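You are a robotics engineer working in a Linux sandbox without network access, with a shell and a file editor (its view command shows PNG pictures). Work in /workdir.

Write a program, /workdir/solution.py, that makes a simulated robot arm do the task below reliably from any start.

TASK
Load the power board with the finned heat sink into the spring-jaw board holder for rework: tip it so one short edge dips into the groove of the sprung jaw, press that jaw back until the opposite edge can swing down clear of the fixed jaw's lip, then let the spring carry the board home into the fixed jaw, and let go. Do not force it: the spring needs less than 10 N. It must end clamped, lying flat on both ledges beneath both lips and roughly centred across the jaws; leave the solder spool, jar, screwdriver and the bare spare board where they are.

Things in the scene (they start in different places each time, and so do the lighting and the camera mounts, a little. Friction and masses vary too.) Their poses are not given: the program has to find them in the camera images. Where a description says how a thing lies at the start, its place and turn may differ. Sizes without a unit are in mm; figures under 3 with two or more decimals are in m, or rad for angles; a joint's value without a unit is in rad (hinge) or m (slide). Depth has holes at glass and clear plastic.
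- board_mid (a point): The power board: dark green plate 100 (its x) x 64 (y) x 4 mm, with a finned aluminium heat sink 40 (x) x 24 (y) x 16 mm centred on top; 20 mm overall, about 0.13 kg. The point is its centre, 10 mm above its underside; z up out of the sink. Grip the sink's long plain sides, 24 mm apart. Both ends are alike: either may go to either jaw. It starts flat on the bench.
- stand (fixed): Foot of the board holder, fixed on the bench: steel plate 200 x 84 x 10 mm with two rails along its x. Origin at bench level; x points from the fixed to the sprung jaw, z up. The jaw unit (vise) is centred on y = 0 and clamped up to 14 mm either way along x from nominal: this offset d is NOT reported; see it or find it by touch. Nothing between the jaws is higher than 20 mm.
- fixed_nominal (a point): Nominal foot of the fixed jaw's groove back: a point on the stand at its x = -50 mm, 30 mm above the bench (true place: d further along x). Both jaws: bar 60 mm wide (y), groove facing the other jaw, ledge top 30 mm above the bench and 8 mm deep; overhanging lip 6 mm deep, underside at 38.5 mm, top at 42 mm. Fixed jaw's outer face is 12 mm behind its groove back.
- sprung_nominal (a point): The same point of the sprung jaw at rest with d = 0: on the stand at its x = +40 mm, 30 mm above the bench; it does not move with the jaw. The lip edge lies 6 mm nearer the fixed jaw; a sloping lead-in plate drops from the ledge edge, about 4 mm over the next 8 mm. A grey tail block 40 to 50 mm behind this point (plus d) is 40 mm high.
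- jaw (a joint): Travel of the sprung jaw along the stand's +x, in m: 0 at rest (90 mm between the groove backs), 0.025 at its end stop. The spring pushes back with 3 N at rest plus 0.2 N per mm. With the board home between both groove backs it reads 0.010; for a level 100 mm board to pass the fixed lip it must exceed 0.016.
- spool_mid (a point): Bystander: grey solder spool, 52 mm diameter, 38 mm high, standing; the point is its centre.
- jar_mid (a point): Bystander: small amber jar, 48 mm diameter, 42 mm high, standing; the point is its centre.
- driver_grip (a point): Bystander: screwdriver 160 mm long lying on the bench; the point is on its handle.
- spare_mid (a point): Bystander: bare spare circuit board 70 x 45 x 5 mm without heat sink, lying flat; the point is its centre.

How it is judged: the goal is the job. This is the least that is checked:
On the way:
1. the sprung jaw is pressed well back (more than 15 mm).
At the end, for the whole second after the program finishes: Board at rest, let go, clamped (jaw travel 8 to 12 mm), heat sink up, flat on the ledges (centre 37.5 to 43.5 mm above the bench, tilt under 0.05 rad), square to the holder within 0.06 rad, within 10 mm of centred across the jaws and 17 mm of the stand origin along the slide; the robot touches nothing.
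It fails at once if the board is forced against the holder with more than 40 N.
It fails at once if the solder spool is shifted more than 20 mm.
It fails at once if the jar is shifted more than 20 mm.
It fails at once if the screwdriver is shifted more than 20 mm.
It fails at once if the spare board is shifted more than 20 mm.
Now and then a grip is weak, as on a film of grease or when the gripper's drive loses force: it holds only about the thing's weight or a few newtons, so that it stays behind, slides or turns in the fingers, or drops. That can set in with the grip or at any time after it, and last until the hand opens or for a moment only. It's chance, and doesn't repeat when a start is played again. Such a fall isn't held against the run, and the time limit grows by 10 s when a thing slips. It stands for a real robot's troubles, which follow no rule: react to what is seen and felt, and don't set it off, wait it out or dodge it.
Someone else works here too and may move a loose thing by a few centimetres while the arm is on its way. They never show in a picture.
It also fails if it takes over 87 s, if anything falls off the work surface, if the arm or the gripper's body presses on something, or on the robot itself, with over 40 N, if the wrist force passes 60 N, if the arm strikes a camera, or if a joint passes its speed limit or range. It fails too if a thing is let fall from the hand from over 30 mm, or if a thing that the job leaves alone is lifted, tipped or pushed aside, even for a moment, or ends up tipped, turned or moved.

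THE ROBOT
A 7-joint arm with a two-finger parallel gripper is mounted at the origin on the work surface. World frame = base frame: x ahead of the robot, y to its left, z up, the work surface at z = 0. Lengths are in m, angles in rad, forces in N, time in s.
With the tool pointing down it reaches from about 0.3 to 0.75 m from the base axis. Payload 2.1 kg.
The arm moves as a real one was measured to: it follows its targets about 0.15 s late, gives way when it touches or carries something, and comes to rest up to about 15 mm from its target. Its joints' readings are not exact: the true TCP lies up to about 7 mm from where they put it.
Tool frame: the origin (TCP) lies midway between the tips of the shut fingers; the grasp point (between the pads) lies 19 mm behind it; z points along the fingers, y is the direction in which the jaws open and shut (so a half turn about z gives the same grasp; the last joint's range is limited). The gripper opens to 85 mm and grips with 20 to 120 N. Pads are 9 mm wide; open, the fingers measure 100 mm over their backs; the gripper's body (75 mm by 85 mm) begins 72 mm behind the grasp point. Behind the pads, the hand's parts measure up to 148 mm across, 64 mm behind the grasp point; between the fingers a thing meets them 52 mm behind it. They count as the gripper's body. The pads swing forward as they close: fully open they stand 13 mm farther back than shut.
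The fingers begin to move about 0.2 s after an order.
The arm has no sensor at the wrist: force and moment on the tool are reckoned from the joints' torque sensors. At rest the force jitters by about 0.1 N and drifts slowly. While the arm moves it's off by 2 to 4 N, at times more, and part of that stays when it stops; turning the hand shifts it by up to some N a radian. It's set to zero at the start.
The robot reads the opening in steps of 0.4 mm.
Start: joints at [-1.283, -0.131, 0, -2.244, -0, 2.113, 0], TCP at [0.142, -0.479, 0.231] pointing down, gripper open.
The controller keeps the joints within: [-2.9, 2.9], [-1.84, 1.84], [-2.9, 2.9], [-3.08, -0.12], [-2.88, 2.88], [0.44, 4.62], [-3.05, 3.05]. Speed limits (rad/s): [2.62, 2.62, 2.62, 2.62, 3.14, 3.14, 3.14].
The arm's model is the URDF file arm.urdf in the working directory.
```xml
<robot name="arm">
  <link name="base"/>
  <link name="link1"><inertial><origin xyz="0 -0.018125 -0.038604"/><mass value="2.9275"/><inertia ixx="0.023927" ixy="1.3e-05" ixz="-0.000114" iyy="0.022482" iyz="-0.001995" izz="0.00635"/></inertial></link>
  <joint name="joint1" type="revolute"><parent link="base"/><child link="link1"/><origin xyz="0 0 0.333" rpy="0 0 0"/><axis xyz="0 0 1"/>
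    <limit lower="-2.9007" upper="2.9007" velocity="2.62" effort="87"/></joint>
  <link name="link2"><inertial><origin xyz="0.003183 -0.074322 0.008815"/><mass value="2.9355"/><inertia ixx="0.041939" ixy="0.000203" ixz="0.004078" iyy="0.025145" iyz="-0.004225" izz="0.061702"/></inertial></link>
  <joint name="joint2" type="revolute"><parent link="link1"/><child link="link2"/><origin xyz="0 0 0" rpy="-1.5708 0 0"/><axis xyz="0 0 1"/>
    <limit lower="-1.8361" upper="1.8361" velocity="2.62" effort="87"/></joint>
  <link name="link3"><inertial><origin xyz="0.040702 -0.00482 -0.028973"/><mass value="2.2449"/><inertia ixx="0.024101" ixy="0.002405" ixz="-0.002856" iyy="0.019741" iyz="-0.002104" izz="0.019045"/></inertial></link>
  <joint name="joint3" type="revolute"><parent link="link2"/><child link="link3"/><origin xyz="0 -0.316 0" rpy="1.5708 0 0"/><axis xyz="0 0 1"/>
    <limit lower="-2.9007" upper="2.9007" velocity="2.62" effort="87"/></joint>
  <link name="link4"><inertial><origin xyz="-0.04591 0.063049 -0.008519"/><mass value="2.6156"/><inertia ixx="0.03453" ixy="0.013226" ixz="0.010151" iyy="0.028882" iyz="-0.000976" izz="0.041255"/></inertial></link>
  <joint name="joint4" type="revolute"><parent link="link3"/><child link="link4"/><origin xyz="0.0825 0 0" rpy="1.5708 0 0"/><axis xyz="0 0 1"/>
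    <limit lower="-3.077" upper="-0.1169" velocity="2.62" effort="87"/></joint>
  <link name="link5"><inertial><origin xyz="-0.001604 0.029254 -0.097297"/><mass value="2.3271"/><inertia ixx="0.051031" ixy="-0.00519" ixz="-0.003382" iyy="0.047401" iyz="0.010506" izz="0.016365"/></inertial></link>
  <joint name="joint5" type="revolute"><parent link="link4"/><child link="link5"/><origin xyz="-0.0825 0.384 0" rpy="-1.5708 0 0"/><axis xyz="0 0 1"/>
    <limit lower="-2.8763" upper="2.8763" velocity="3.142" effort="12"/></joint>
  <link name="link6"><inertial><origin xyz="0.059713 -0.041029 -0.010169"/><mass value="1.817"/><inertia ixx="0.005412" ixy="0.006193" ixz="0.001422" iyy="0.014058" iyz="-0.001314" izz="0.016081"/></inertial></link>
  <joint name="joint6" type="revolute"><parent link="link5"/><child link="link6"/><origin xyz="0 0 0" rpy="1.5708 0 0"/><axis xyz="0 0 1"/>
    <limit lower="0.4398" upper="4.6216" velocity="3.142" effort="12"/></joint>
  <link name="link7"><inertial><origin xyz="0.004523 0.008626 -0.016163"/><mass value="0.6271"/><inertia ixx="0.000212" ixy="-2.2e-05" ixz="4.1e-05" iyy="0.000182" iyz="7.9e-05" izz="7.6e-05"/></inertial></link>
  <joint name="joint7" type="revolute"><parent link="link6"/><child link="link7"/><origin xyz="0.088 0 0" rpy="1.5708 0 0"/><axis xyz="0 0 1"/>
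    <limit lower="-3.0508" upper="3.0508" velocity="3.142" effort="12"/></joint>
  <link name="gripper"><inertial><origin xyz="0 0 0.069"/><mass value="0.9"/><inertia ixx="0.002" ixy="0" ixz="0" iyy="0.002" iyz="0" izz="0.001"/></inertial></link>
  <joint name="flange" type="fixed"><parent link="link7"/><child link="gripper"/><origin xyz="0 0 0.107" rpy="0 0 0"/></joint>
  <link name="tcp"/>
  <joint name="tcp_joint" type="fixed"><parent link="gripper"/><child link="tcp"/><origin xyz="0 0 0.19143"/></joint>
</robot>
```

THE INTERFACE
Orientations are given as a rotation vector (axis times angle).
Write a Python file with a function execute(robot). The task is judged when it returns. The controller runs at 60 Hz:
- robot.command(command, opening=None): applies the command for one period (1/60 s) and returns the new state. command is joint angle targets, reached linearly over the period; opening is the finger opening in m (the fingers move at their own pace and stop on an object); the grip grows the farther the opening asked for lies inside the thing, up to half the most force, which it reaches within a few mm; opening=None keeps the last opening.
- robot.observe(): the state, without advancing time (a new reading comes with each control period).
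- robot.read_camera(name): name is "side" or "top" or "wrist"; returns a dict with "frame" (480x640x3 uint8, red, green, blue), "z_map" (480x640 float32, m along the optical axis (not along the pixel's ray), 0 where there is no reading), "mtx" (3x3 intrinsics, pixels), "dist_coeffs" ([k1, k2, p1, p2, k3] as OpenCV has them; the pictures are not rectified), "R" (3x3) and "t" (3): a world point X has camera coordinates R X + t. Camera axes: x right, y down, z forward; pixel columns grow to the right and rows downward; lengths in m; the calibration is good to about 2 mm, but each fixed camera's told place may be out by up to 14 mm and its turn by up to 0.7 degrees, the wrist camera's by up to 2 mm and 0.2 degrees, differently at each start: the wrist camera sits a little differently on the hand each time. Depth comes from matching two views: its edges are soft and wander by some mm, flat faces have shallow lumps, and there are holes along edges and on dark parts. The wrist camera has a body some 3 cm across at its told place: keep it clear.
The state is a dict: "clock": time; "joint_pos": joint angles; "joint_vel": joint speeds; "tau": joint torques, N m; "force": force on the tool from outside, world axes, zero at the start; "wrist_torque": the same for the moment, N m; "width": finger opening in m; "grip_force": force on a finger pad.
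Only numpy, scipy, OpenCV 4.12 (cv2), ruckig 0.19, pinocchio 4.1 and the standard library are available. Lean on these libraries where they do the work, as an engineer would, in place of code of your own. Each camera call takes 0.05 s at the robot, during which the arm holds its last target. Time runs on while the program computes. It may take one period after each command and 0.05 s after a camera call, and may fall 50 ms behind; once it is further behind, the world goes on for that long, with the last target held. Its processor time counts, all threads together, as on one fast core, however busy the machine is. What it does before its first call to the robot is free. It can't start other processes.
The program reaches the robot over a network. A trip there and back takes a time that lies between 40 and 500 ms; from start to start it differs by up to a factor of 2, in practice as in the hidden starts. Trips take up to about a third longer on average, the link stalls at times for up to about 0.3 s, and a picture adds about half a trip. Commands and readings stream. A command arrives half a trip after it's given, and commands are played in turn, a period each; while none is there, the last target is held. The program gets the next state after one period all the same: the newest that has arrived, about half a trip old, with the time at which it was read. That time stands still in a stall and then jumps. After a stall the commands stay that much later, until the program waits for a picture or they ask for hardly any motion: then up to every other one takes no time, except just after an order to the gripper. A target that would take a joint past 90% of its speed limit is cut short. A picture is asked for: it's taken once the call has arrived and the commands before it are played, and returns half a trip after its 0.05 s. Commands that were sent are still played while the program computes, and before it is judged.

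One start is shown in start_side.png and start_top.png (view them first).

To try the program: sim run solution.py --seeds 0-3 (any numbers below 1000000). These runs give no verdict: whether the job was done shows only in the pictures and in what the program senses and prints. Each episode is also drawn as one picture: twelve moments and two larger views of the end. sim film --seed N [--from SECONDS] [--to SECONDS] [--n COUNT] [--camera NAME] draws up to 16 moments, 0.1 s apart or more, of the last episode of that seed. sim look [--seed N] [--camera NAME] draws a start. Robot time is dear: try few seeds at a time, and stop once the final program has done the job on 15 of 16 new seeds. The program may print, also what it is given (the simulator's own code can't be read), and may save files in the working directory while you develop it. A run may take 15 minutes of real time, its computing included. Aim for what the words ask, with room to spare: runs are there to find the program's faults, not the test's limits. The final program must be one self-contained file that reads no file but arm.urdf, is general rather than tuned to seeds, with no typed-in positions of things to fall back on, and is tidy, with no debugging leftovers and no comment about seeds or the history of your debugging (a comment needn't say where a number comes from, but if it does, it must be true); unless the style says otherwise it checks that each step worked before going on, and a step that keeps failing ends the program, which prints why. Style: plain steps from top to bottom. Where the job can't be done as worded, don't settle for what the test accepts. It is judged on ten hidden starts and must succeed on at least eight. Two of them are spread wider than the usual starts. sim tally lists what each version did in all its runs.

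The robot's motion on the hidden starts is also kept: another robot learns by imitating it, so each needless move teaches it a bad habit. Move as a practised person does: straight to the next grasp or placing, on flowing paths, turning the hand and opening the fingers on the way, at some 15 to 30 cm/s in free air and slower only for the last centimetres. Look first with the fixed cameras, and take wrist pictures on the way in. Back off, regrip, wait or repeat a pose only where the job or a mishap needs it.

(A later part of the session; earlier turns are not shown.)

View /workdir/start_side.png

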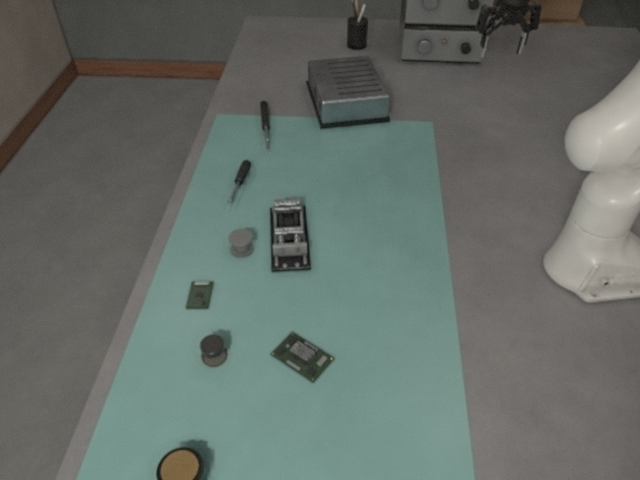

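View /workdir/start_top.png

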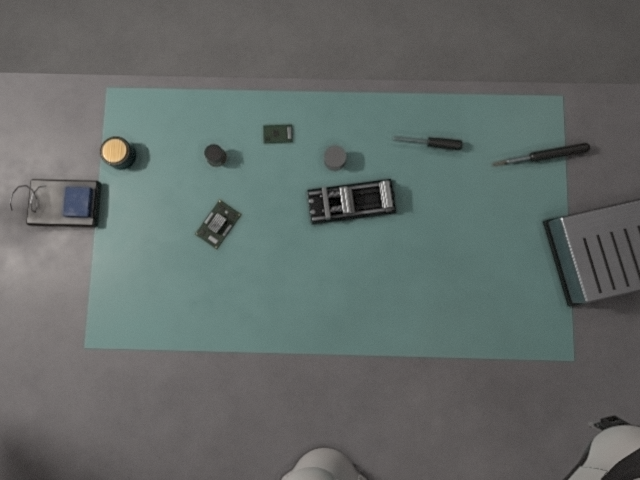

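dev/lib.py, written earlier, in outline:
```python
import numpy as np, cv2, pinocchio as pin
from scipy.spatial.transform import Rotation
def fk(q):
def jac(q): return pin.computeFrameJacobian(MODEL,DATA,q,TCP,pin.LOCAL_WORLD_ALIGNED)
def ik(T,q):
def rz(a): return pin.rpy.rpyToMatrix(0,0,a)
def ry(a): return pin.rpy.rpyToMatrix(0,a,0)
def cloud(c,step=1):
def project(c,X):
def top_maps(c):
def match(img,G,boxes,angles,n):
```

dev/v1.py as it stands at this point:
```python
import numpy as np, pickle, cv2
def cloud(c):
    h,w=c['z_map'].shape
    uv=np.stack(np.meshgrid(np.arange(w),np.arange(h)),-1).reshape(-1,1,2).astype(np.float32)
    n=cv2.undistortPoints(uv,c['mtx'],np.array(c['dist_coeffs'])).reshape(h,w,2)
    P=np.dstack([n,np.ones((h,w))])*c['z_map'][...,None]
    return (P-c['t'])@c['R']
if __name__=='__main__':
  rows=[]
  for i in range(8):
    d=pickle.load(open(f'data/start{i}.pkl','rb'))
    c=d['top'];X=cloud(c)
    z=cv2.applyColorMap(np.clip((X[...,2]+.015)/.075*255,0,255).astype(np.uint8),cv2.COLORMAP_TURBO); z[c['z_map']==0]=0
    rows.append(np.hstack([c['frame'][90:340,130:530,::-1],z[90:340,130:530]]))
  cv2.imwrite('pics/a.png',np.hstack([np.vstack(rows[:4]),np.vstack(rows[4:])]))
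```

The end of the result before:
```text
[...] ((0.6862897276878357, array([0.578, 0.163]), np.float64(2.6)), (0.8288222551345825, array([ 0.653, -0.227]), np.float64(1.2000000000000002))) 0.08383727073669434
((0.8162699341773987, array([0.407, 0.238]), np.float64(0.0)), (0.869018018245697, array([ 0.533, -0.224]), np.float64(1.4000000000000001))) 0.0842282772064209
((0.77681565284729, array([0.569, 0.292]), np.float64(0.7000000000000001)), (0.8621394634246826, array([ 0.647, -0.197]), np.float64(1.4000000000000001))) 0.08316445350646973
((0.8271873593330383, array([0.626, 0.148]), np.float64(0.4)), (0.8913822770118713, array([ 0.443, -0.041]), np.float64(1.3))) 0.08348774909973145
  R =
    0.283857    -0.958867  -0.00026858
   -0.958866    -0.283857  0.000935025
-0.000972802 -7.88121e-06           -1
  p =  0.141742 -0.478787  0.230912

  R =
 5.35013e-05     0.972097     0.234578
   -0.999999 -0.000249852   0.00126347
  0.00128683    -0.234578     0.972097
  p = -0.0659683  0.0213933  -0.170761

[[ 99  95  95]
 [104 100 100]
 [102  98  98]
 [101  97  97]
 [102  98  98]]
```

```bash
cd /workdir; cat > dev/probe.py <<'E'
import sys,pickle; sys.path.insert(0,'/workdir/dev')
exec(open('/workdir/dev/lib.py').read())
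def execute(robot):
    log=[];pics={}
    s=robot.observe(); st={'q':s['joint_pos'].copy()}
    def cmd(q,o=None):
        s=robot.command(q,o); log.append((q.copy(),s)); st['q']=q; return s
    def go(T,dur,o=None):
        q0=st['q'];q1=ik(T,q0)
        for u in np.linspace(0,1,int(dur*60)+1)[1:]: cmd(q0+(q1-q0)*(10*u**3-15*u**4+6*u**5),o)
    def wait(t,o=None):
        for _ in range(int(t*60)): cmd(st['q'],o)
    def pic(n): pics[n]=robot.read_camera('wrist'); pics[n]['s']=robot.observe()
    pics['top']=robot.read_camera('top')
    b,h=coarse(pics['top'])
    def P(xy,z,a,t=0): return pin.SE3(rz(a)@ry(np.pi+t),np.r_[xy,z])
    go(P(h[1],.13,h[2]),3);wait(.6);pic('h1')
    go(P(h[1],.075,h[2],.2),1);wait(.6);pic('h2')
    a=b[2]
    go(P(b[1],.12,a),2.5,.05);wait(.6);pic('b1')
    go(P(b[1],.06,a),1);wait(.6);pic('b2')
    for d in ([0,0,.03],[0,.03,0],[.03,0,0]):
        T=P(b[1],.06,a);T.translation=T.translation+d
        go(T,1.5);wait(.7);go(P(b[1],.06,a),1.5);wait(.7)
    pickle.dump((log,pics),open('/workdir/data/probe%d.pkl'%int(h[1][0]*1000),'wb'))
E
sim run dev/probe.py --seeds 0-1; ls data pics
```

```text
seed 0: ran (27.47 s, 0.07 s of it while the program computed)
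  peaks (forces smoothed over 0.04 s; joint_speed as a share of its limit): {'wrist_N': 2.34, 'joint_speed': 0.39}
seed 1: ran (27.55 s, 0.09 s of it while the program computed)
  peaks (forces smoothed over 0.04 s; joint_speed as a share of its limit): {'wrist_N': 0.81, 'joint_speed': 0.26}
seed 0 drawn, picture: /workdir/pics/film_10_0.png
seed 1 drawn, picture: /workdir/pics/film_10_1.png
2 run
data:
probe434.pkl
probe668.pkl
start0.pkl
start1.pkl
start2.pkl
start3.pkl
start4.pkl
start5.pkl
start6.pkl
start7.pkl

pics:
a.png
film_10_0.png
film_10_1.png
look_1.png
look_2.png
```

```bash
cd /workdir; cat > dev/t2.py <<'E'
import sys,pickle,time; sys.path.insert(0,'dev')
from lib import *
for f in (668,434):
    log,p=pickle.load(open(f'data/probe{f}.pkl','rb')); rows=[]
    for n in ('h1','h2','b1','b2'):
        c=p[n];X=cloud(c)
        z=cv2.applyColorMap(np.clip((X[...,2]+.01)/.06*255,0,255).astype(np.uint8),cv2.COLORMAP_TURBO); z[c['z_map']==0]=0
        rows.append(np.vstack([c['frame'][...,::-1],z]))
    cv2.imwrite(f'pics/h{f}.png',np.hstack(rows[:2]));cv2.imwrite(f'pics/b{f}.png',np.hstack(rows[2:]))
E
python3 dev/t2.py
cat > dev/plot.py <<'E'
import numpy as np,cv2
COL=[(0,0,220),(0,150,0),(220,0,0),(0,160,200),(200,0,200),(150,150,0),(0,0,0)]
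def plot(panels,fn,W=1500,H=170):
    ims=[]
    for title,t,Y in panels:
        Y=np.array(Y,float).reshape(len(t),-1); t=np.array(t); im=np.full((H,W,3),255,np.uint8)
        lo,hi=np.nanmin(Y),np.nanmax(Y); hi+=1e-9
        fx=lambda t_:60+(t_-t[0])/(t[-1]-t[0])*(W-70); fy=lambda y:H-15-(y-lo)/(hi-lo)*(H-30)
        st=10**np.floor(np.log10((hi-lo)/2)); st*= 5 if (hi-lo)/st>15 else 2 if (hi-lo)/st>7 else 1
        for y in np.arange(np.ceil(lo/st)*st,hi,st):
            cv2.line(im,(60,int(fy(y))),(W,int(fy(y))),(225,)*3); cv2.putText(im,'%.4g'%round(y,6),(2,int(fy(y))+4),0,.4,(0,0,0))
        for x in np.arange(np.ceil(t[0]),t[-1]):
            cv2.line(im,(int(fx(x)),0),(int(fx(x)),H-12),(225,)*3); cv2.putText(im,'%d'%x,(int(fx(x))-4,H-2),0,.35,(0,0,0))
        for k in range(Y.shape[1]): cv2.polylines(im,[np.c_[fx(t),fy(Y[:,k])].astype(np.int32)],False,COL[k%7],1,cv2.LINE_AA)
        cv2.putText(im,title,(65,12),0,.45,(0,0,0)); ims.append(im)
    cv2.imwrite(fn,np.vstack(ims))
E
cat > dev/t3.py <<'E'
import sys,pickle,time; sys.path.insert(0,'dev')
from lib import *; from plot import plot
log,p=pickle.load(open(f'data/probe668.pkl','rb'))
qc=np.array([l[0] for l in log]);q=np.array([l[1]['joint_pos'] for l in log]);t=np.array([l[1]['clock'] for l in log]);F=np.array([l[1]['force'] for l in log])
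pc=np.array([fk(x).translation for x in qc]);pm=np.array([fk(x).translation for x in q])
k=t>12
tau=np.array([l[1]['tau']-pin.computeGeneralizedGravity(MODEL,DATA,l[1]['joint_pos']) for l in log])
plot([('pos',t[k],1e3*np.c_[pc[k]-pc[-1],pm[k]-pc[-1]]),('F',t,F),('tau-g',t,tau)]+[(f'q{j+1}',t[k],1e3*(np.c_[qc[k,j],q[k,j]]-qc[-1,j])) for j in range(7)],'pics/a.png',H=140)
E
python3 dev/t3.py
```

View /workdir/pics/h668.png

View /workdir/pics/b668.png

View /workdir/pics/a.png

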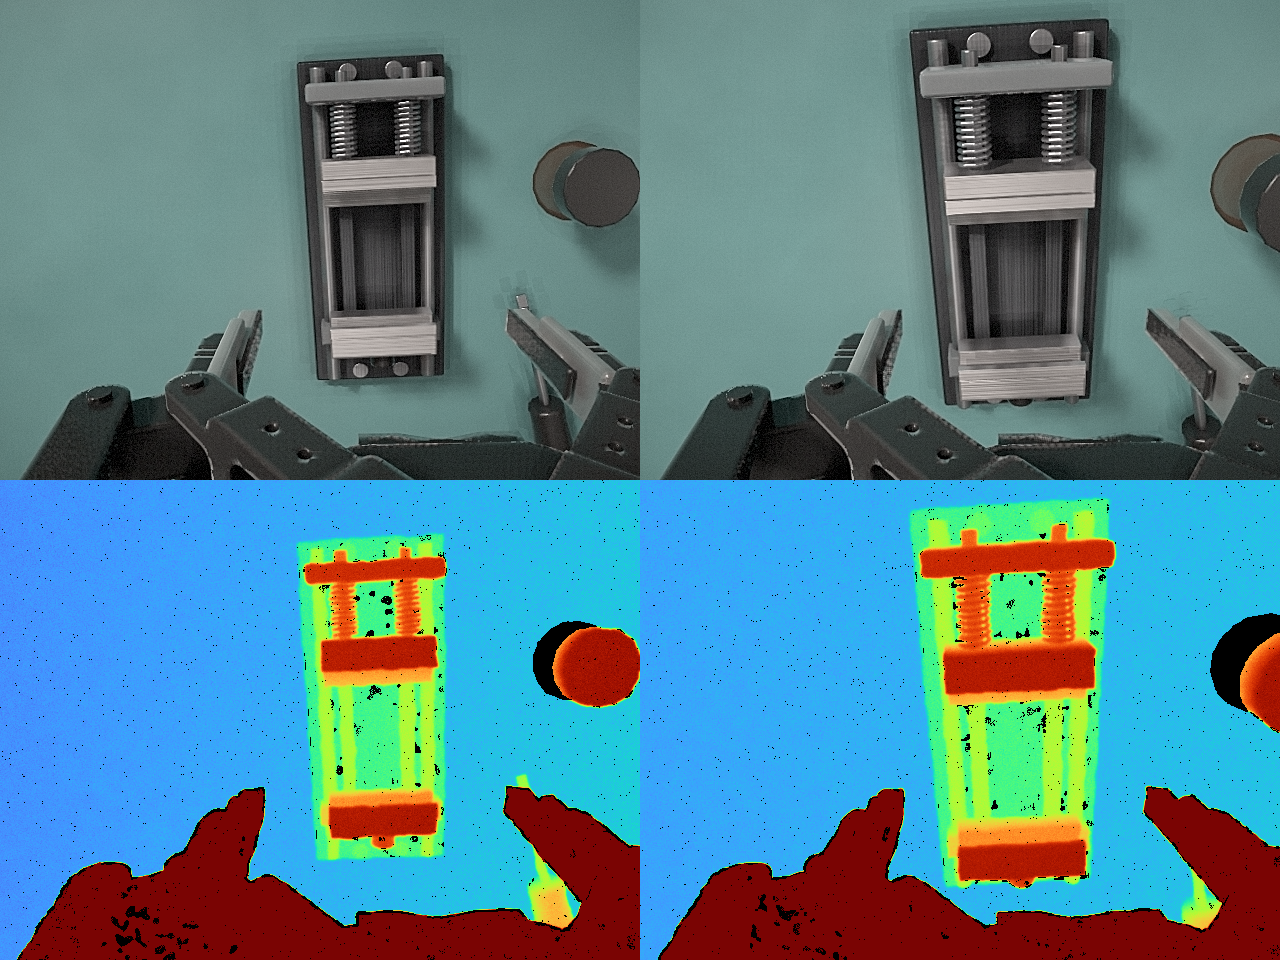

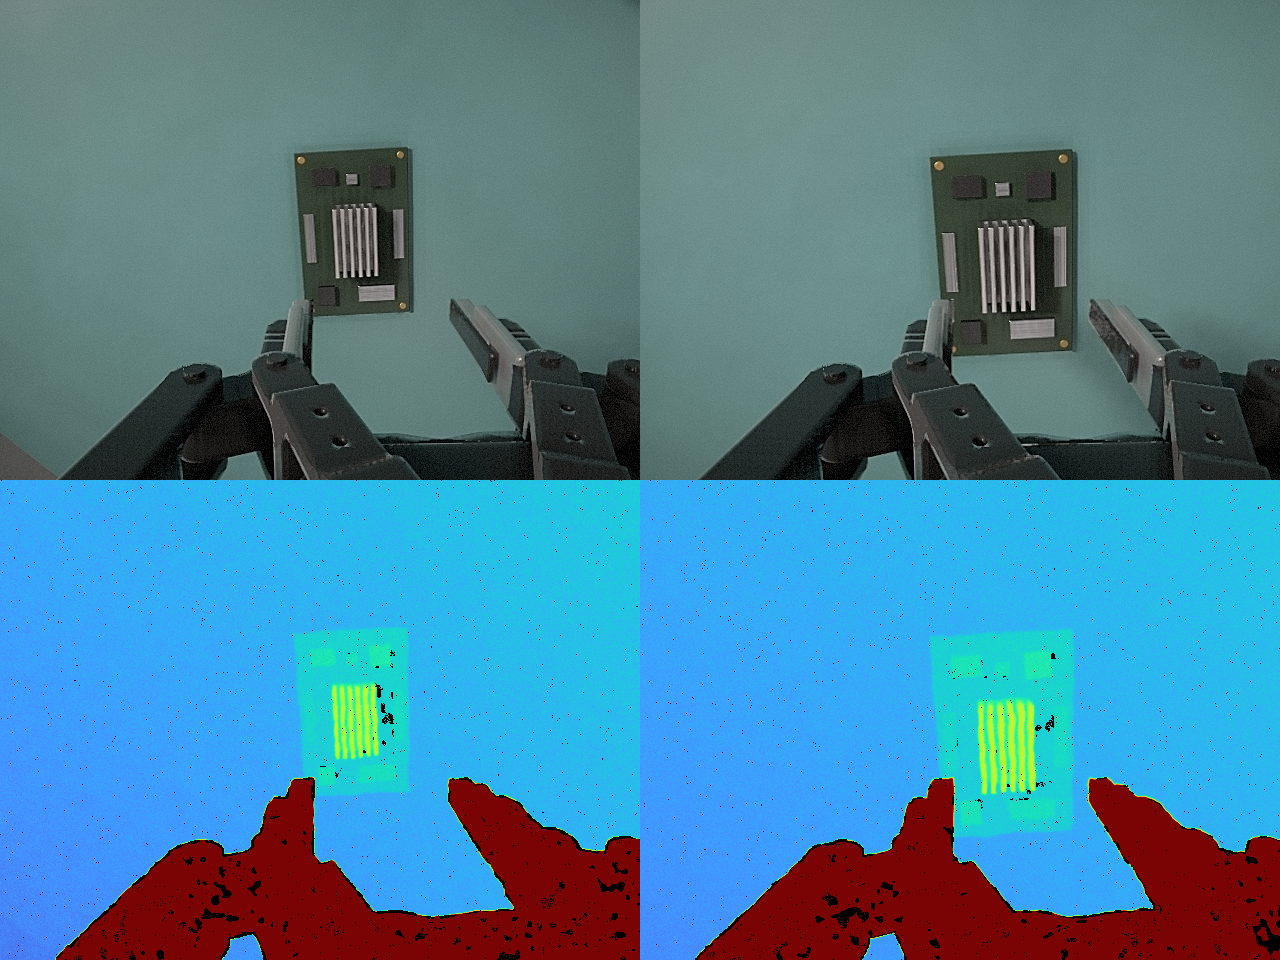

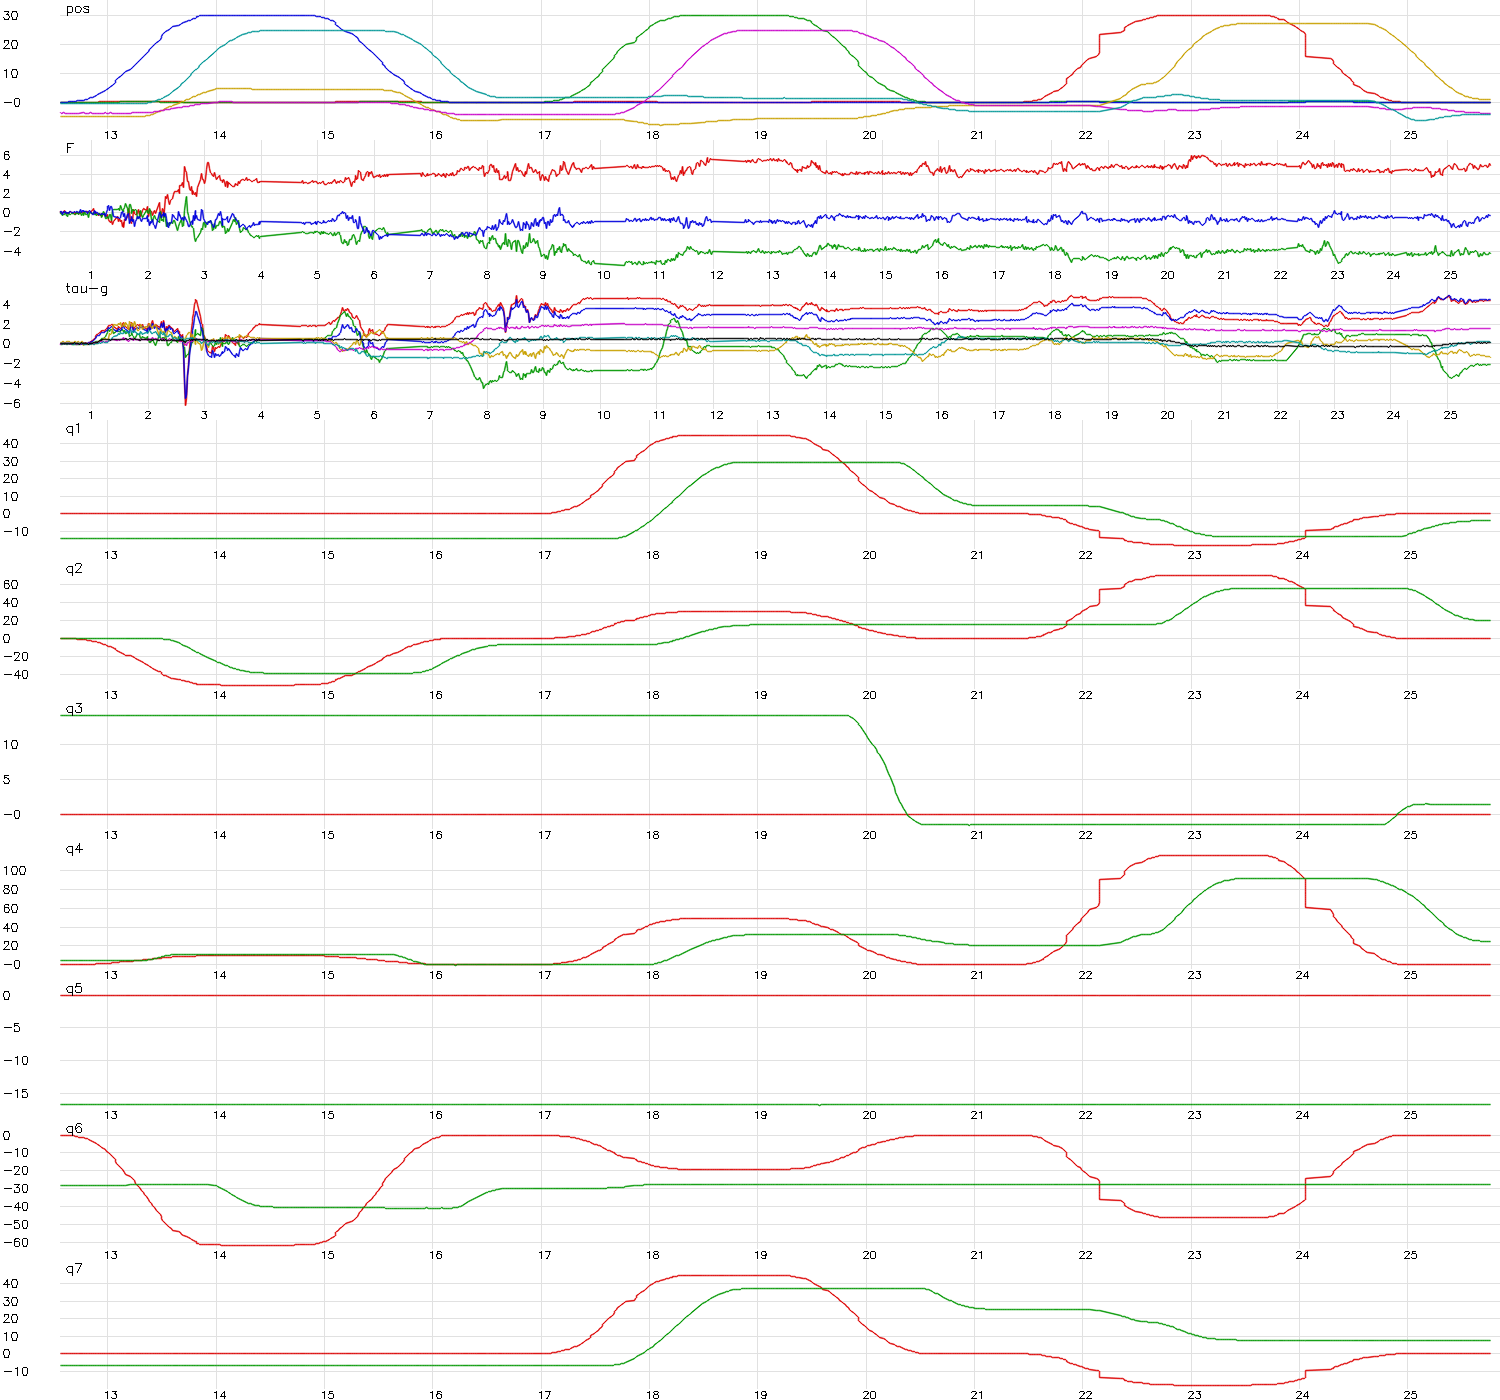

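```bash
cd /workdir; cat > dev/t4.py <<'E'
import sys,pickle,time; sys.path.insert(0,'dev')
from lib import *; from plot import plot
np.set_printoptions(precision=3,suppress=True,linewidth=150)
for f in (668,434):
    log,p=pickle.load(open(f'data/probe{f}.pkl','rb'))
    qc=np.array([l[0] for l in log]);q=np.array([l[1]['joint_pos'] for l in log]);t=np.array([l[1]['clock'] for l in log]);F=np.array([l[1]['force'] for l in log])
    v=np.array([l[1]['joint_vel'] for l in log])
    tau=np.array([l[1]['tau']-pin.computeGeneralizedGravity(MODEL,DATA,l[1]['joint_pos']) for l in log])
    A=[];b=[]
    for i in range(40,len(q)-1):
        if np.abs(qc[i]-qc[i-35]).max()<2e-3 and np.abs(qc[i+1]-qc[i]).max()>0 and np.abs(qc[i]-qc[i-1]).max()==0:
            e=qc[i]-q[i];J=jac(q[i]); print(round(t[i],1),e*1e3,tau[i],F[i])
            A.append(np.c_[np.diag(e),J[:3].T@J[:3]@e,J[3:].T@J[3:]@e,np.eye(7)]);b.append(tau[i])
    A=np.vstack(A);b=np.hstack(b);x=np.linalg.lstsq(A,b,rcond=None)[0];print(x,np.std(A@x-b))
    # torque while each joint moves
    for j in range(7):
        for sg in (1,-1):
            k=(v[:,j]*sg>.01)&(v[:,j]*sg<.1)
            if k.sum(): print(j+1,sg,k.sum(),tau[k,j].mean().round(2),tau[k,j].std().round(2))
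    for n in ('h1','h2','b1','b2'):
        c=p[n];X=cloud(c,4);X=X[(c['z_map'][::4,::4]>0)&(abs(X[...,2])<.015)]
        A=np.c_[X[:,:2]-X[:,:2].mean(0),np.ones(len(X))];k=np.ones(len(X),bool)
        for tol in (.004,.002,.0015):
            pl=np.linalg.lstsq(A[k],X[k,2],rcond=None)[0];k=abs(A@pl-X[:,2])<tol
        print(n,pl*1e3,np.std((A@pl-X[:,2])[k])*1e3, (fk(c['s']['joint_pos']).inverse()*pin.SE3(c['R'],c['t']).inverse()).translation*1e3)
E
python3 dev/t4.py
```

```text
4.0 [ 15.816  14.696 -17.091  18.444  -0.008  11.698  14.628] [1.988 0.46  0.575 0.562 0.391 0.082 0.37 ] [ 3.214 -2.497 -0.935]
6.3 [ 15.031  14.493 -14.06   29.41  -19.807 -29.251  20.755] [ 1.947 -0.485  0.457  0.55  -0.532 -1.365  0.459] [ 4.012 -2.3   -2.319]
9.9 [ 14.231 -20.735 -14.326 -27.052  17.061  34.515   7.882] [ 4.635 -2.702  3.578 -0.674  1.973  0.59   0.447] [ 4.593 -5.347 -0.906]
12.0 [ 14.227   0.178 -14.156  -4.271  16.704  28.115   6.876] [ 3.919 -0.243  2.956 -0.691  1.666  0.286  0.53 ] [ 5.559 -4.044 -0.892]
14.7 [ 14.242 -13.26  -14.168  -1.747  16.716 -21.049   6.846] [ 3.572 -2.338  2.555 -0.039  1.567 -1.069  0.443] [ 4.213 -3.97  -0.415]
16.9 [ 14.233   6.987 -14.157   0.39   16.714  29.626   6.84 ] [ 3.412  0.75   2.356 -0.611  1.518  0.518  0.516] [ 4.508 -3.577 -0.705]
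19.2 [ 15.427  14.752 -14.161  17.038  16.712   8.413   7.594] [4.715 0.849 3.702 0.545 1.685 0.111 0.518] [ 5.051 -4.74  -0.763]
21.4 [ -4.505 -15.037   1.501 -20.455  16.709  27.597 -25.392] [ 2.47  -1.622  3.003 -1.309  1.36   0.198 -0.263] [ 5.071 -3.996 -0.62 ]
23.6 [ -4.637  14.848   1.506  24.975  16.709 -18.524 -25.589] [ 2.502  0.947  3.1    0.367  1.377 -0.896 -0.216] [ 4.364 -4.231 -0.257]
[ 17.056  77.203  98.37   17.382  62.671  35.373  33.775 491.098 -25.473   2.656  -0.094   3.162  -1.107   0.734  -0.788   0.496] 0.36442440489978106
1 1 178 3.35 1.3
1 -1 79 2.48 0.41
2 1 190 0.9 0.8
2 -1 121 -2.71 0.58
3 1 71 1.94 1.08
3 -1 78 1.06 1.61
4 1 164 0.42 0.5
4 -1 146 -1.06 0.29
5 1 42 1.78 0.12
5 -1 13 -0.59 0.1
6 1 171 0.62 0.33
6 -1 37 -1.22 0.11
7 1 126 0.46 0.05
7 -1 68 -0.23 0.03
h1 [10.816 -8.809  3.635] 0.6433201430720287 [ -65.972   21.394 -170.751]
h2 [ 7.099 -4.712  4.256] 0.6102974713856223 [ -65.971   21.388 -170.754]
b1 [13.669  1.148  3.816] 0.6391205741133872 [ -65.976   21.392 -170.765]
b2 [13.242  1.863  3.862] 0.6131074394006051 [ -65.97    21.389 -170.75 ]
4.0 [ 19.569 -14.423 -19.562 -17.09   -0.027  30.249  13.45 ] [-0.493 -1.919 -2.075  0.246  0.122  1.121  0.449] [ 0.913  2.106 -1.044]
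6.2 [ 11.56    1.748 -18.045  -5.362 -27.395  33.116  25.735] [-0.393  0.064 -1.755  0.278 -0.814  1.01   0.328] [-0.196  1.933  0.827]
9.9 [ 15.777  15.38  -16.614  28.7    18.592 -27.596   8.39 ] [ 0.332  0.735 -1.009  2.11   0.791 -0.095  0.204] [-2.992 -0.071  0.78 ]
12.0 [ 15.789   3.298 -16.228   1.531  17.846  24.936   6.86 ] [ 0.927 -1.075 -0.443  2.295  0.839  1.611  0.353] [-2.472 -1.383 -0.231]
14.9 [ 15.78  -11.567 -16.238  -0.553  17.846 -21.031   6.833] [ 0.034 -3.161 -1.277  2.161  0.694 -0.142  0.153] [-2.935  0.281 -0.648]
17.1 [ 15.791   7.23  -16.228   1.311  17.857  29.237   6.848] [ 0.291  0.667 -1.124  1.449  0.673  1.651  0.165] [-3.676 -0.451  0.805]
19.3 [ 16.212  15.516 -16.227  19.232  17.833   7.651   7.215] [ 1.331  0.513 -0.112  2.349  0.922  1.041  0.33 ] [-2.496 -1.818  0.082]
21.4 [ -3.987 -13.338   0.918 -19.667  17.827  27.421 -25.5  ] [-0.598 -1.938 -0.289  0.978  0.591  1.318 -0.449] [-2.615 -1.156  0.316]
23.6 [ -3.941  16.446   0.928  29.915  17.836 -25.824 -25.534] [-1.505  0.826 -1.033  2.045  0.489 -0.182 -0.579] [-2.695  0.202  0.898]
[ 24.864 104.148  75.656  21.236  36.473  35.985  34.238 365.308 -26.077  -0.839  -0.564  -0.497   0.888   0.306   0.339   0.275] 0.36827764810798935
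1 1 204 0.41 0.64
1 -1 75 -1.06 0.51
2 1 205 0.75 0.71
2 -1 90 -3.14 0.58
3 1 61 1.05 0.4
3 -1 55 -1.47 0.76
4 1 140 2.3 0.28
4 -1 170 0.35 0.55
5 1 27 0.83 0.14
5 -1 9 -0.84 0.19
6 1 101 1.27 0.27
6 -1 56 -0.22 0.15
7 1 132 0.3 0.1
7 -1 68 -0.5 0.06
h1 [ 11.881 -10.651   1.791] 0.655361778698862 [ -65.968   21.394 -170.755]
h2 [ 6.939 -7.593  2.5  ] 0.6246610080109725 [ -65.975   21.391 -170.753]
b1 [15.269 -2.984  3.043] 0.6396170382305854 [ -65.966   21.391 -170.748]
b2 [14.577 -1.349  3.122] 0.6128413668704283 [ -65.969   21.386 -170.755]
```

```bash
cd /workdir; cat > dev/t5.py <<'E'
import sys,pickle,time; sys.path.insert(0,'dev')
from lib import *; from plot import plot
np.set_printoptions(precision=3,suppress=True,linewidth=170)
for f in (668,434):
    log,p=pickle.load(open(f'data/probe{f}.pkl','rb'))
    qc=np.array([l[0] for l in log]);q=np.array([l[1]['joint_pos'] for l in log]);t=np.array([l[1]['clock'] for l in log]);F=np.array([np.r_[l[1]['force'],l[1]['wrist_torque']] for l in log])
    v=np.array([l[1]['joint_vel'] for l in log])
    tau=np.array([l[1]['tau']-pin.computeGeneralizedGravity(MODEL,DATA,l[1]['joint_pos']) for l in log])
    A=[];b=[]
    for i in range(40,len(q)-1):
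        if np.abs(qc[i]-qc[i-35]).max()<2e-3 and np.abs(qc[i+1]-qc[i]).max()>0 and np.abs(qc[i]-qc[i-1]).max()==0:
            e=qc[i]-q[i];J=jac(q[i]); 
            A.append(np.c_[np.diag(e),J[:3].T@J[:3]@e,J[3:].T@J[3:]@e,J.T@F[i-5:i+1].mean(0),np.eye(7)]);b.append(tau[i-5:i+1].mean(0))
            print(round(t[i],1),b[-1]+J.T@F[i-5:i+1].mean(0),(np.diag([40,30,50,25,35,25,10])+J.T@np.diag([400,400,400,15,15,15])@J)@e)
    A=np.vstack(A);b=np.hstack(b);x=np.linalg.lstsq(A,b,rcond=None)[0];print(x,np.std(A@x-b))
E
python3 dev/t5.py
```

```text
4.0 [ 0.524 -0.26  -1.141  2.316 -0.384  1.678  0.37 ] [ 0.089 -0.34  -1.431  2.155 -0.074  1.554  0.361]
6.3 [ 0.773 -0.756 -0.799  2.289 -1.108  0.337  0.382] [-0.861 -0.062 -2.458  1.217 -1.382 -0.785  0.351]
9.9 [ 0.697 -3.22  -0.969  0.618 -0.169  1.719  0.369] [ 0.919 -2.095 -0.268  0.703  1.039  1.603  0.347]
12.0 [ 0.547 -1.392 -1.167  1.485  0.042  1.908  0.374] [ 0.711 -1.109 -0.463  1.602  0.93   1.803  0.336]
14.7 [ 0.513 -3.089 -1.097  1.413  0.131 -0.054  0.383] [ 0.705 -1.186 -0.486 -0.081  0.937 -0.937  0.335]
16.9 [ 0.563 -0.081 -1.056  1.105  0.174  1.77   0.38 ] [ 0.721 -0.502 -0.455  1.599  0.936  1.892  0.336]
19.2 [ 0.924  0.11  -0.901  2.004 -0.035  1.217  0.404] [ 0.938 -0.161 -0.27   1.904  0.962  1.211  0.336]
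21.4 [-0.811 -2.63  -0.936  0.689 -0.18   1.634 -0.366] [ 0.158 -1.715  0.495  0.653  0.64   1.314 -0.407]
23.6 [-0.88   0.096 -1.027  1.96  -0.161  0.243 -0.346] [ 0.064  0.391  0.396  1.064  0.618 -0.219 -0.407]
[ 60.463  89.12   28.909  25.716  36.676  33.297  24.829 124.727  -9.781  -0.838   0.017  -1.19   -0.26    0.974  -0.282   0.629   0.276] 0.18036071586599065
4.0 [ 0.581 -1.569 -1.113  0.118  0.479  1.239  0.353] [ 0.679 -1.436 -1.093  0.938  0.196  1.596  0.333]
6.2 [ 0.373 -0.141 -1.034  0.281 -0.551  1.174  0.345] [ 0.412 -1.092 -0.95   1.757 -0.991  1.874  0.358]
9.9 [ 0.673  0.908 -0.668  0.983  1.031 -0.977  0.361] [ 0.85   0.447 -0.515  0.928  1.072 -0.653  0.383]
12.0 [ 0.594 -0.149 -0.824  0.712  0.801  0.712  0.398] [ 0.818 -1.163 -0.509  1.955  0.969  1.864  0.334]
14.9 [ 0.646 -2.09  -0.627  0.529  1.021 -0.999  0.364] [ 0.817 -1.183 -0.525  0.008  0.977 -0.927  0.333]
17.1 [ 0.655  1.114 -0.708 -0.049  0.97   0.618  0.365] [ 0.837 -0.482 -0.492  1.602  0.977  1.916  0.333]
19.3 [ 0.87   1.264 -0.632  0.909  0.782  0.177  0.383] [ 0.91  -0.173 -0.433  1.975  0.982  1.24   0.336]
21.4 [-0.794 -1.332 -0.493 -0.401  0.626  0.49  -0.366] [ 0.257 -1.587  0.566  0.629  0.729  1.31  -0.408]
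23.6 [-0.888  1.039 -0.401  1.07   0.799 -0.928 -0.381] [ 0.186  0.54   0.483  0.986  0.71  -0.538 -0.405]
[ 53.086  97.638  42.764  20.044  31.889  37.477  24.365 156.46  -11.879  -0.881  -0.584  -0.281  -0.409   0.269   0.396  -0.143   0.244] 0.17610549514885668
```

```bash
cd /workdir; cat > dev/probe2.py <<'E'
import sys,pickle
exec(open('/workdir/dev/lib.py').read())
def execute(robot):
    log=[]
    s=robot.observe(); st={'q':s['joint_pos'].copy()}
    def cmd(q,o=None):
        s=robot.command(q,o); log.append((q.copy(),s)); st['q']=q; return s
    def go(T,dur,o=None):
        q0=st['q'];q1=ik(T,q0)
        for u in np.linspace(0,1,int(dur*60)+1)[1:]: cmd(q0+(q1-q0)*(10*u**3-15*u**4+6*u**5),o)
    def P(xy,z,a,t=0): return pin.SE3(rz(a)@ry(np.pi+t),np.r_[xy,z])
    for xy,a in (([.45,-.1],1.3),([.65,0.1],1.8)):
        go(P(xy,.2,a),2.5)
        q0=st['q'];per=np.array([9,7.3,5.9,8.1,6.6,10.2,5.1])
        for t in np.arange(0,22,1/60): cmd(q0+min(1,t,22-t)*.06*np.sin(2*np.pi*t/per))
    pickle.dump(log,open('/workdir/data/ident.pkl','wb'))
E
sim run dev/probe2.py --seeds 2
cat > dev/t6.py <<'E'
import sys,pickle,time; sys.path.insert(0,'dev')
from lib import *; from plot import plot
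np.set_printoptions(precision=3,suppress=True,linewidth=170)
log=pickle.load(open(f'data/ident.pkl','rb'))
qc=np.array([l[0] for l in log]);q=np.array([l[1]['joint_pos'] for l in log]);t=np.array([l[1]['clock'] for l in log]);F=np.array([np.r_[l[1]['force'],l[1]['wrist_torque']] for l in log])
v=np.array([l[1]['joint_vel'] for l in log])
tau=np.array([l[1]['tau']-pin.computeGeneralizedGravity(MODEL,DATA,l[1]['joint_pos']) for l in log])
J=np.array([jac(x) for x in q]); tp=np.arange(len(t))/60
tc=tau+np.einsum('nij,ni->nj',J,F)
K=np.diag([40,30,50,25,35,25,10])+J.transpose(0,2,1)@np.diag([400,400,400,15,15,15])@J
e=np.array([np.interp(t-.25,tp,qc[:,j]) for j in range(7)]).T-q
Ke=np.einsum('nij,nj->ni',K,e)
k=t>3
plot([('lat',tp,tp-t),('F',t,F[:,:3])]+[(f'j{j+1}',t[k],np.clip(np.c_[tc[k,j],Ke[k,j],v[k,j]*10],-4,4)) for j in range(7)],'pics/a.png',H=150)
E
python3 dev/t6.py
```

View /workdir/pics/a.png

```text
seed 2: ran (50.74 s, 0.05 s of it while the program computed)
  peaks (forces smoothed over 0.04 s; joint_speed as a share of its limit): {'wrist_N': 0.81, 'joint_speed': 0.39}
seed 2 drawn, picture: /workdir/pics/film_11_2.png
1 run
```

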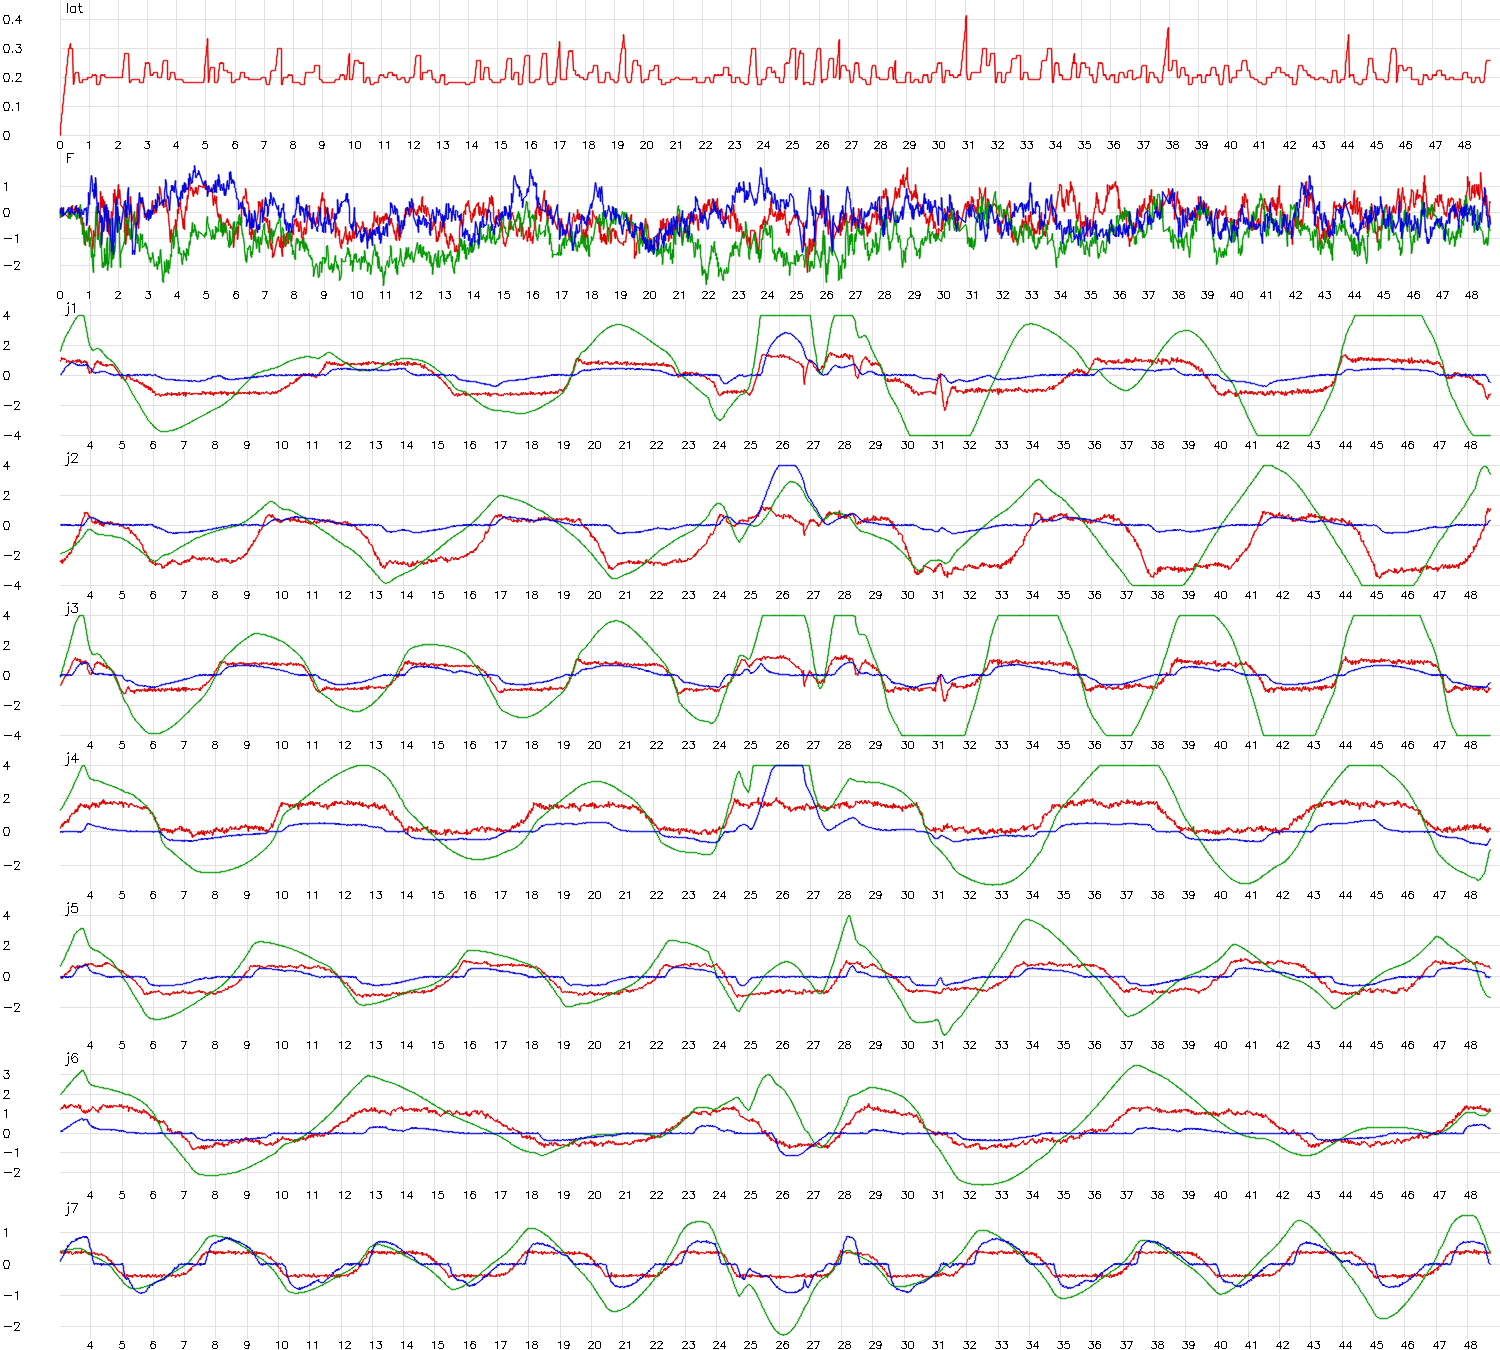

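```bash
cd /workdir; cat >> dev/t6.py <<'E'
from scipy.optimize import least_squares
def design(k,lag):
    e=np.array([np.interp(t[k]-lag,tp,qc[:,j]) for j in range(7)]).T-q[k]
    Jk=J[k];vk=v[k];I=np.eye(7)
    Je=np.einsum('nij,nj->ni',Jk,e);Jv=np.einsum('nij,nj->ni',Jk,vk)
    cols=[e[:,:,None]*I]+[np.einsum('nij,ni->nj',Jk[:,s],Je[:,s])[...,None] for s in (slice(0,3),slice(3,6))]
    cols+=[-vk[:,:,None]*I]+[-np.einsum('nij,ni->nj',Jk[:,s],Jv[:,s])[...,None] for s in (slice(0,3),slice(3,6))]+[np.ones_like(e)[:,:,None]*I]
    return np.concatenate(cols,2).reshape(-1,25),tc[k].ravel()
for a,b in ((5,22),(32,47)):
    k=(t>a)&(t<b);res=[]
    for lag in np.arange(.1,.7,.02):
        A,y=design(k,lag);x=np.linalg.lstsq(A,y,rcond=None)[0];res.append((np.std(A@x-y),lag,x))
    print([round(r[0],3) for r in res])
    r=min(res,key=lambda r:r[0]);print(r[0],r[1]);x=r[2];print(x[:7],x[7:9],x[9:16],x[16:18],x[18:])
    for j in range(7):
        u=np.median(tc[k&(v[:,j]>.01),j]);d=np.median(tc[k&(v[:,j]<-.01),j]);print(j+1,'fric',round((u-d)/2,2),'bias',round((u+d)/2,2), 'net',round((u+d)/2-x[18+j],2))
E
python3 dev/t6.py
```

```text
[np.float64(0.29), np.float64(0.282), np.float64(0.273), np.float64(0.264), np.float64(0.255), np.float64(0.247), np.float64(0.238), np.float64(0.23), np.float64(0.223), np.float64(0.215), np.float64(0.209), np.float64(0.203), np.float64(0.198), np.float64(0.195), np.float64(0.192), np.float64(0.191), np.float64(0.19), np.float64(0.191), np.float64(0.193), np.float64(0.196), np.float64(0.2), np.float64(0.205), np.float64(0.211), np.float64(0.217), np.float64(0.224), np.float64(0.231), np.float64(0.238), np.float64(0.246), np.float64(0.254), np.float64(0.263)]
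0.19024838446724246 0.42000000000000004
[45.347 79.678 29.831 32.674 39.926 29.764 16.94 ] [94.952  1.496] [ 0.829 11.382 -0.538  7.018  6.446  7.022  2.909] [-21.159  -1.558] [-0.156 -0.554 -0.091  0.699 -0.224  0.153  0.039]
1 fric 1.0 bias -0.25 net -0.09
2 fric 1.4 bias -1.07 net -0.52
3 fric 0.84 bias -0.11 net -0.02
4 fric 0.74 bias 0.84 net 0.14
5 fric 0.9 bias -0.16 net 0.06
6 fric 0.84 bias 0.32 net 0.17
7 fric 0.37 bias -0.0 net -0.04
[np.float64(0.352), np.float64(0.345), np.float64(0.338), np.float64(0.331), np.float64(0.323), np.float64(0.315), np.float64(0.307), np.float64(0.299), np.float64(0.291), np.float64(0.283), np.float64(0.275), np.float64(0.267), np.float64(0.26), np.float64(0.254), np.float64(0.248), np.float64(0.243), np.float64(0.238), np.float64(0.235), np.float64(0.232), np.float64(0.23), np.float64(0.229), np.float64(0.229), np.float64(0.229), np.float64(0.231), np.float64(0.233), np.float64(0.237), np.float64(0.241), np.float64(0.245), np.float64(0.251), np.float64(0.257)]
0.22858418825541973 0.5200000000000001
[63.325 84.877 24.725 20.169 47.615 30.411 24.369] [103.53   -6.492] [2.264 5.846 3.573 4.505 7.166 2.766 5.165] [-15.623  -3.114] [ 0.007 -0.88  -0.03   0.734 -0.126  0.18   0.063]
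1 fric 1.04 bias -0.08 net -0.09
2 fric 1.68 bias -1.21 net -0.33
3 fric 0.85 bias -0.0 net 0.03
4 fric 0.79 bias 0.89 net 0.15
5 fric 0.9 bias -0.02 net 0.1
6 fric 0.84 bias 0.3 net 0.12
7 fric 0.38 bias 0.0 net -0.06
```

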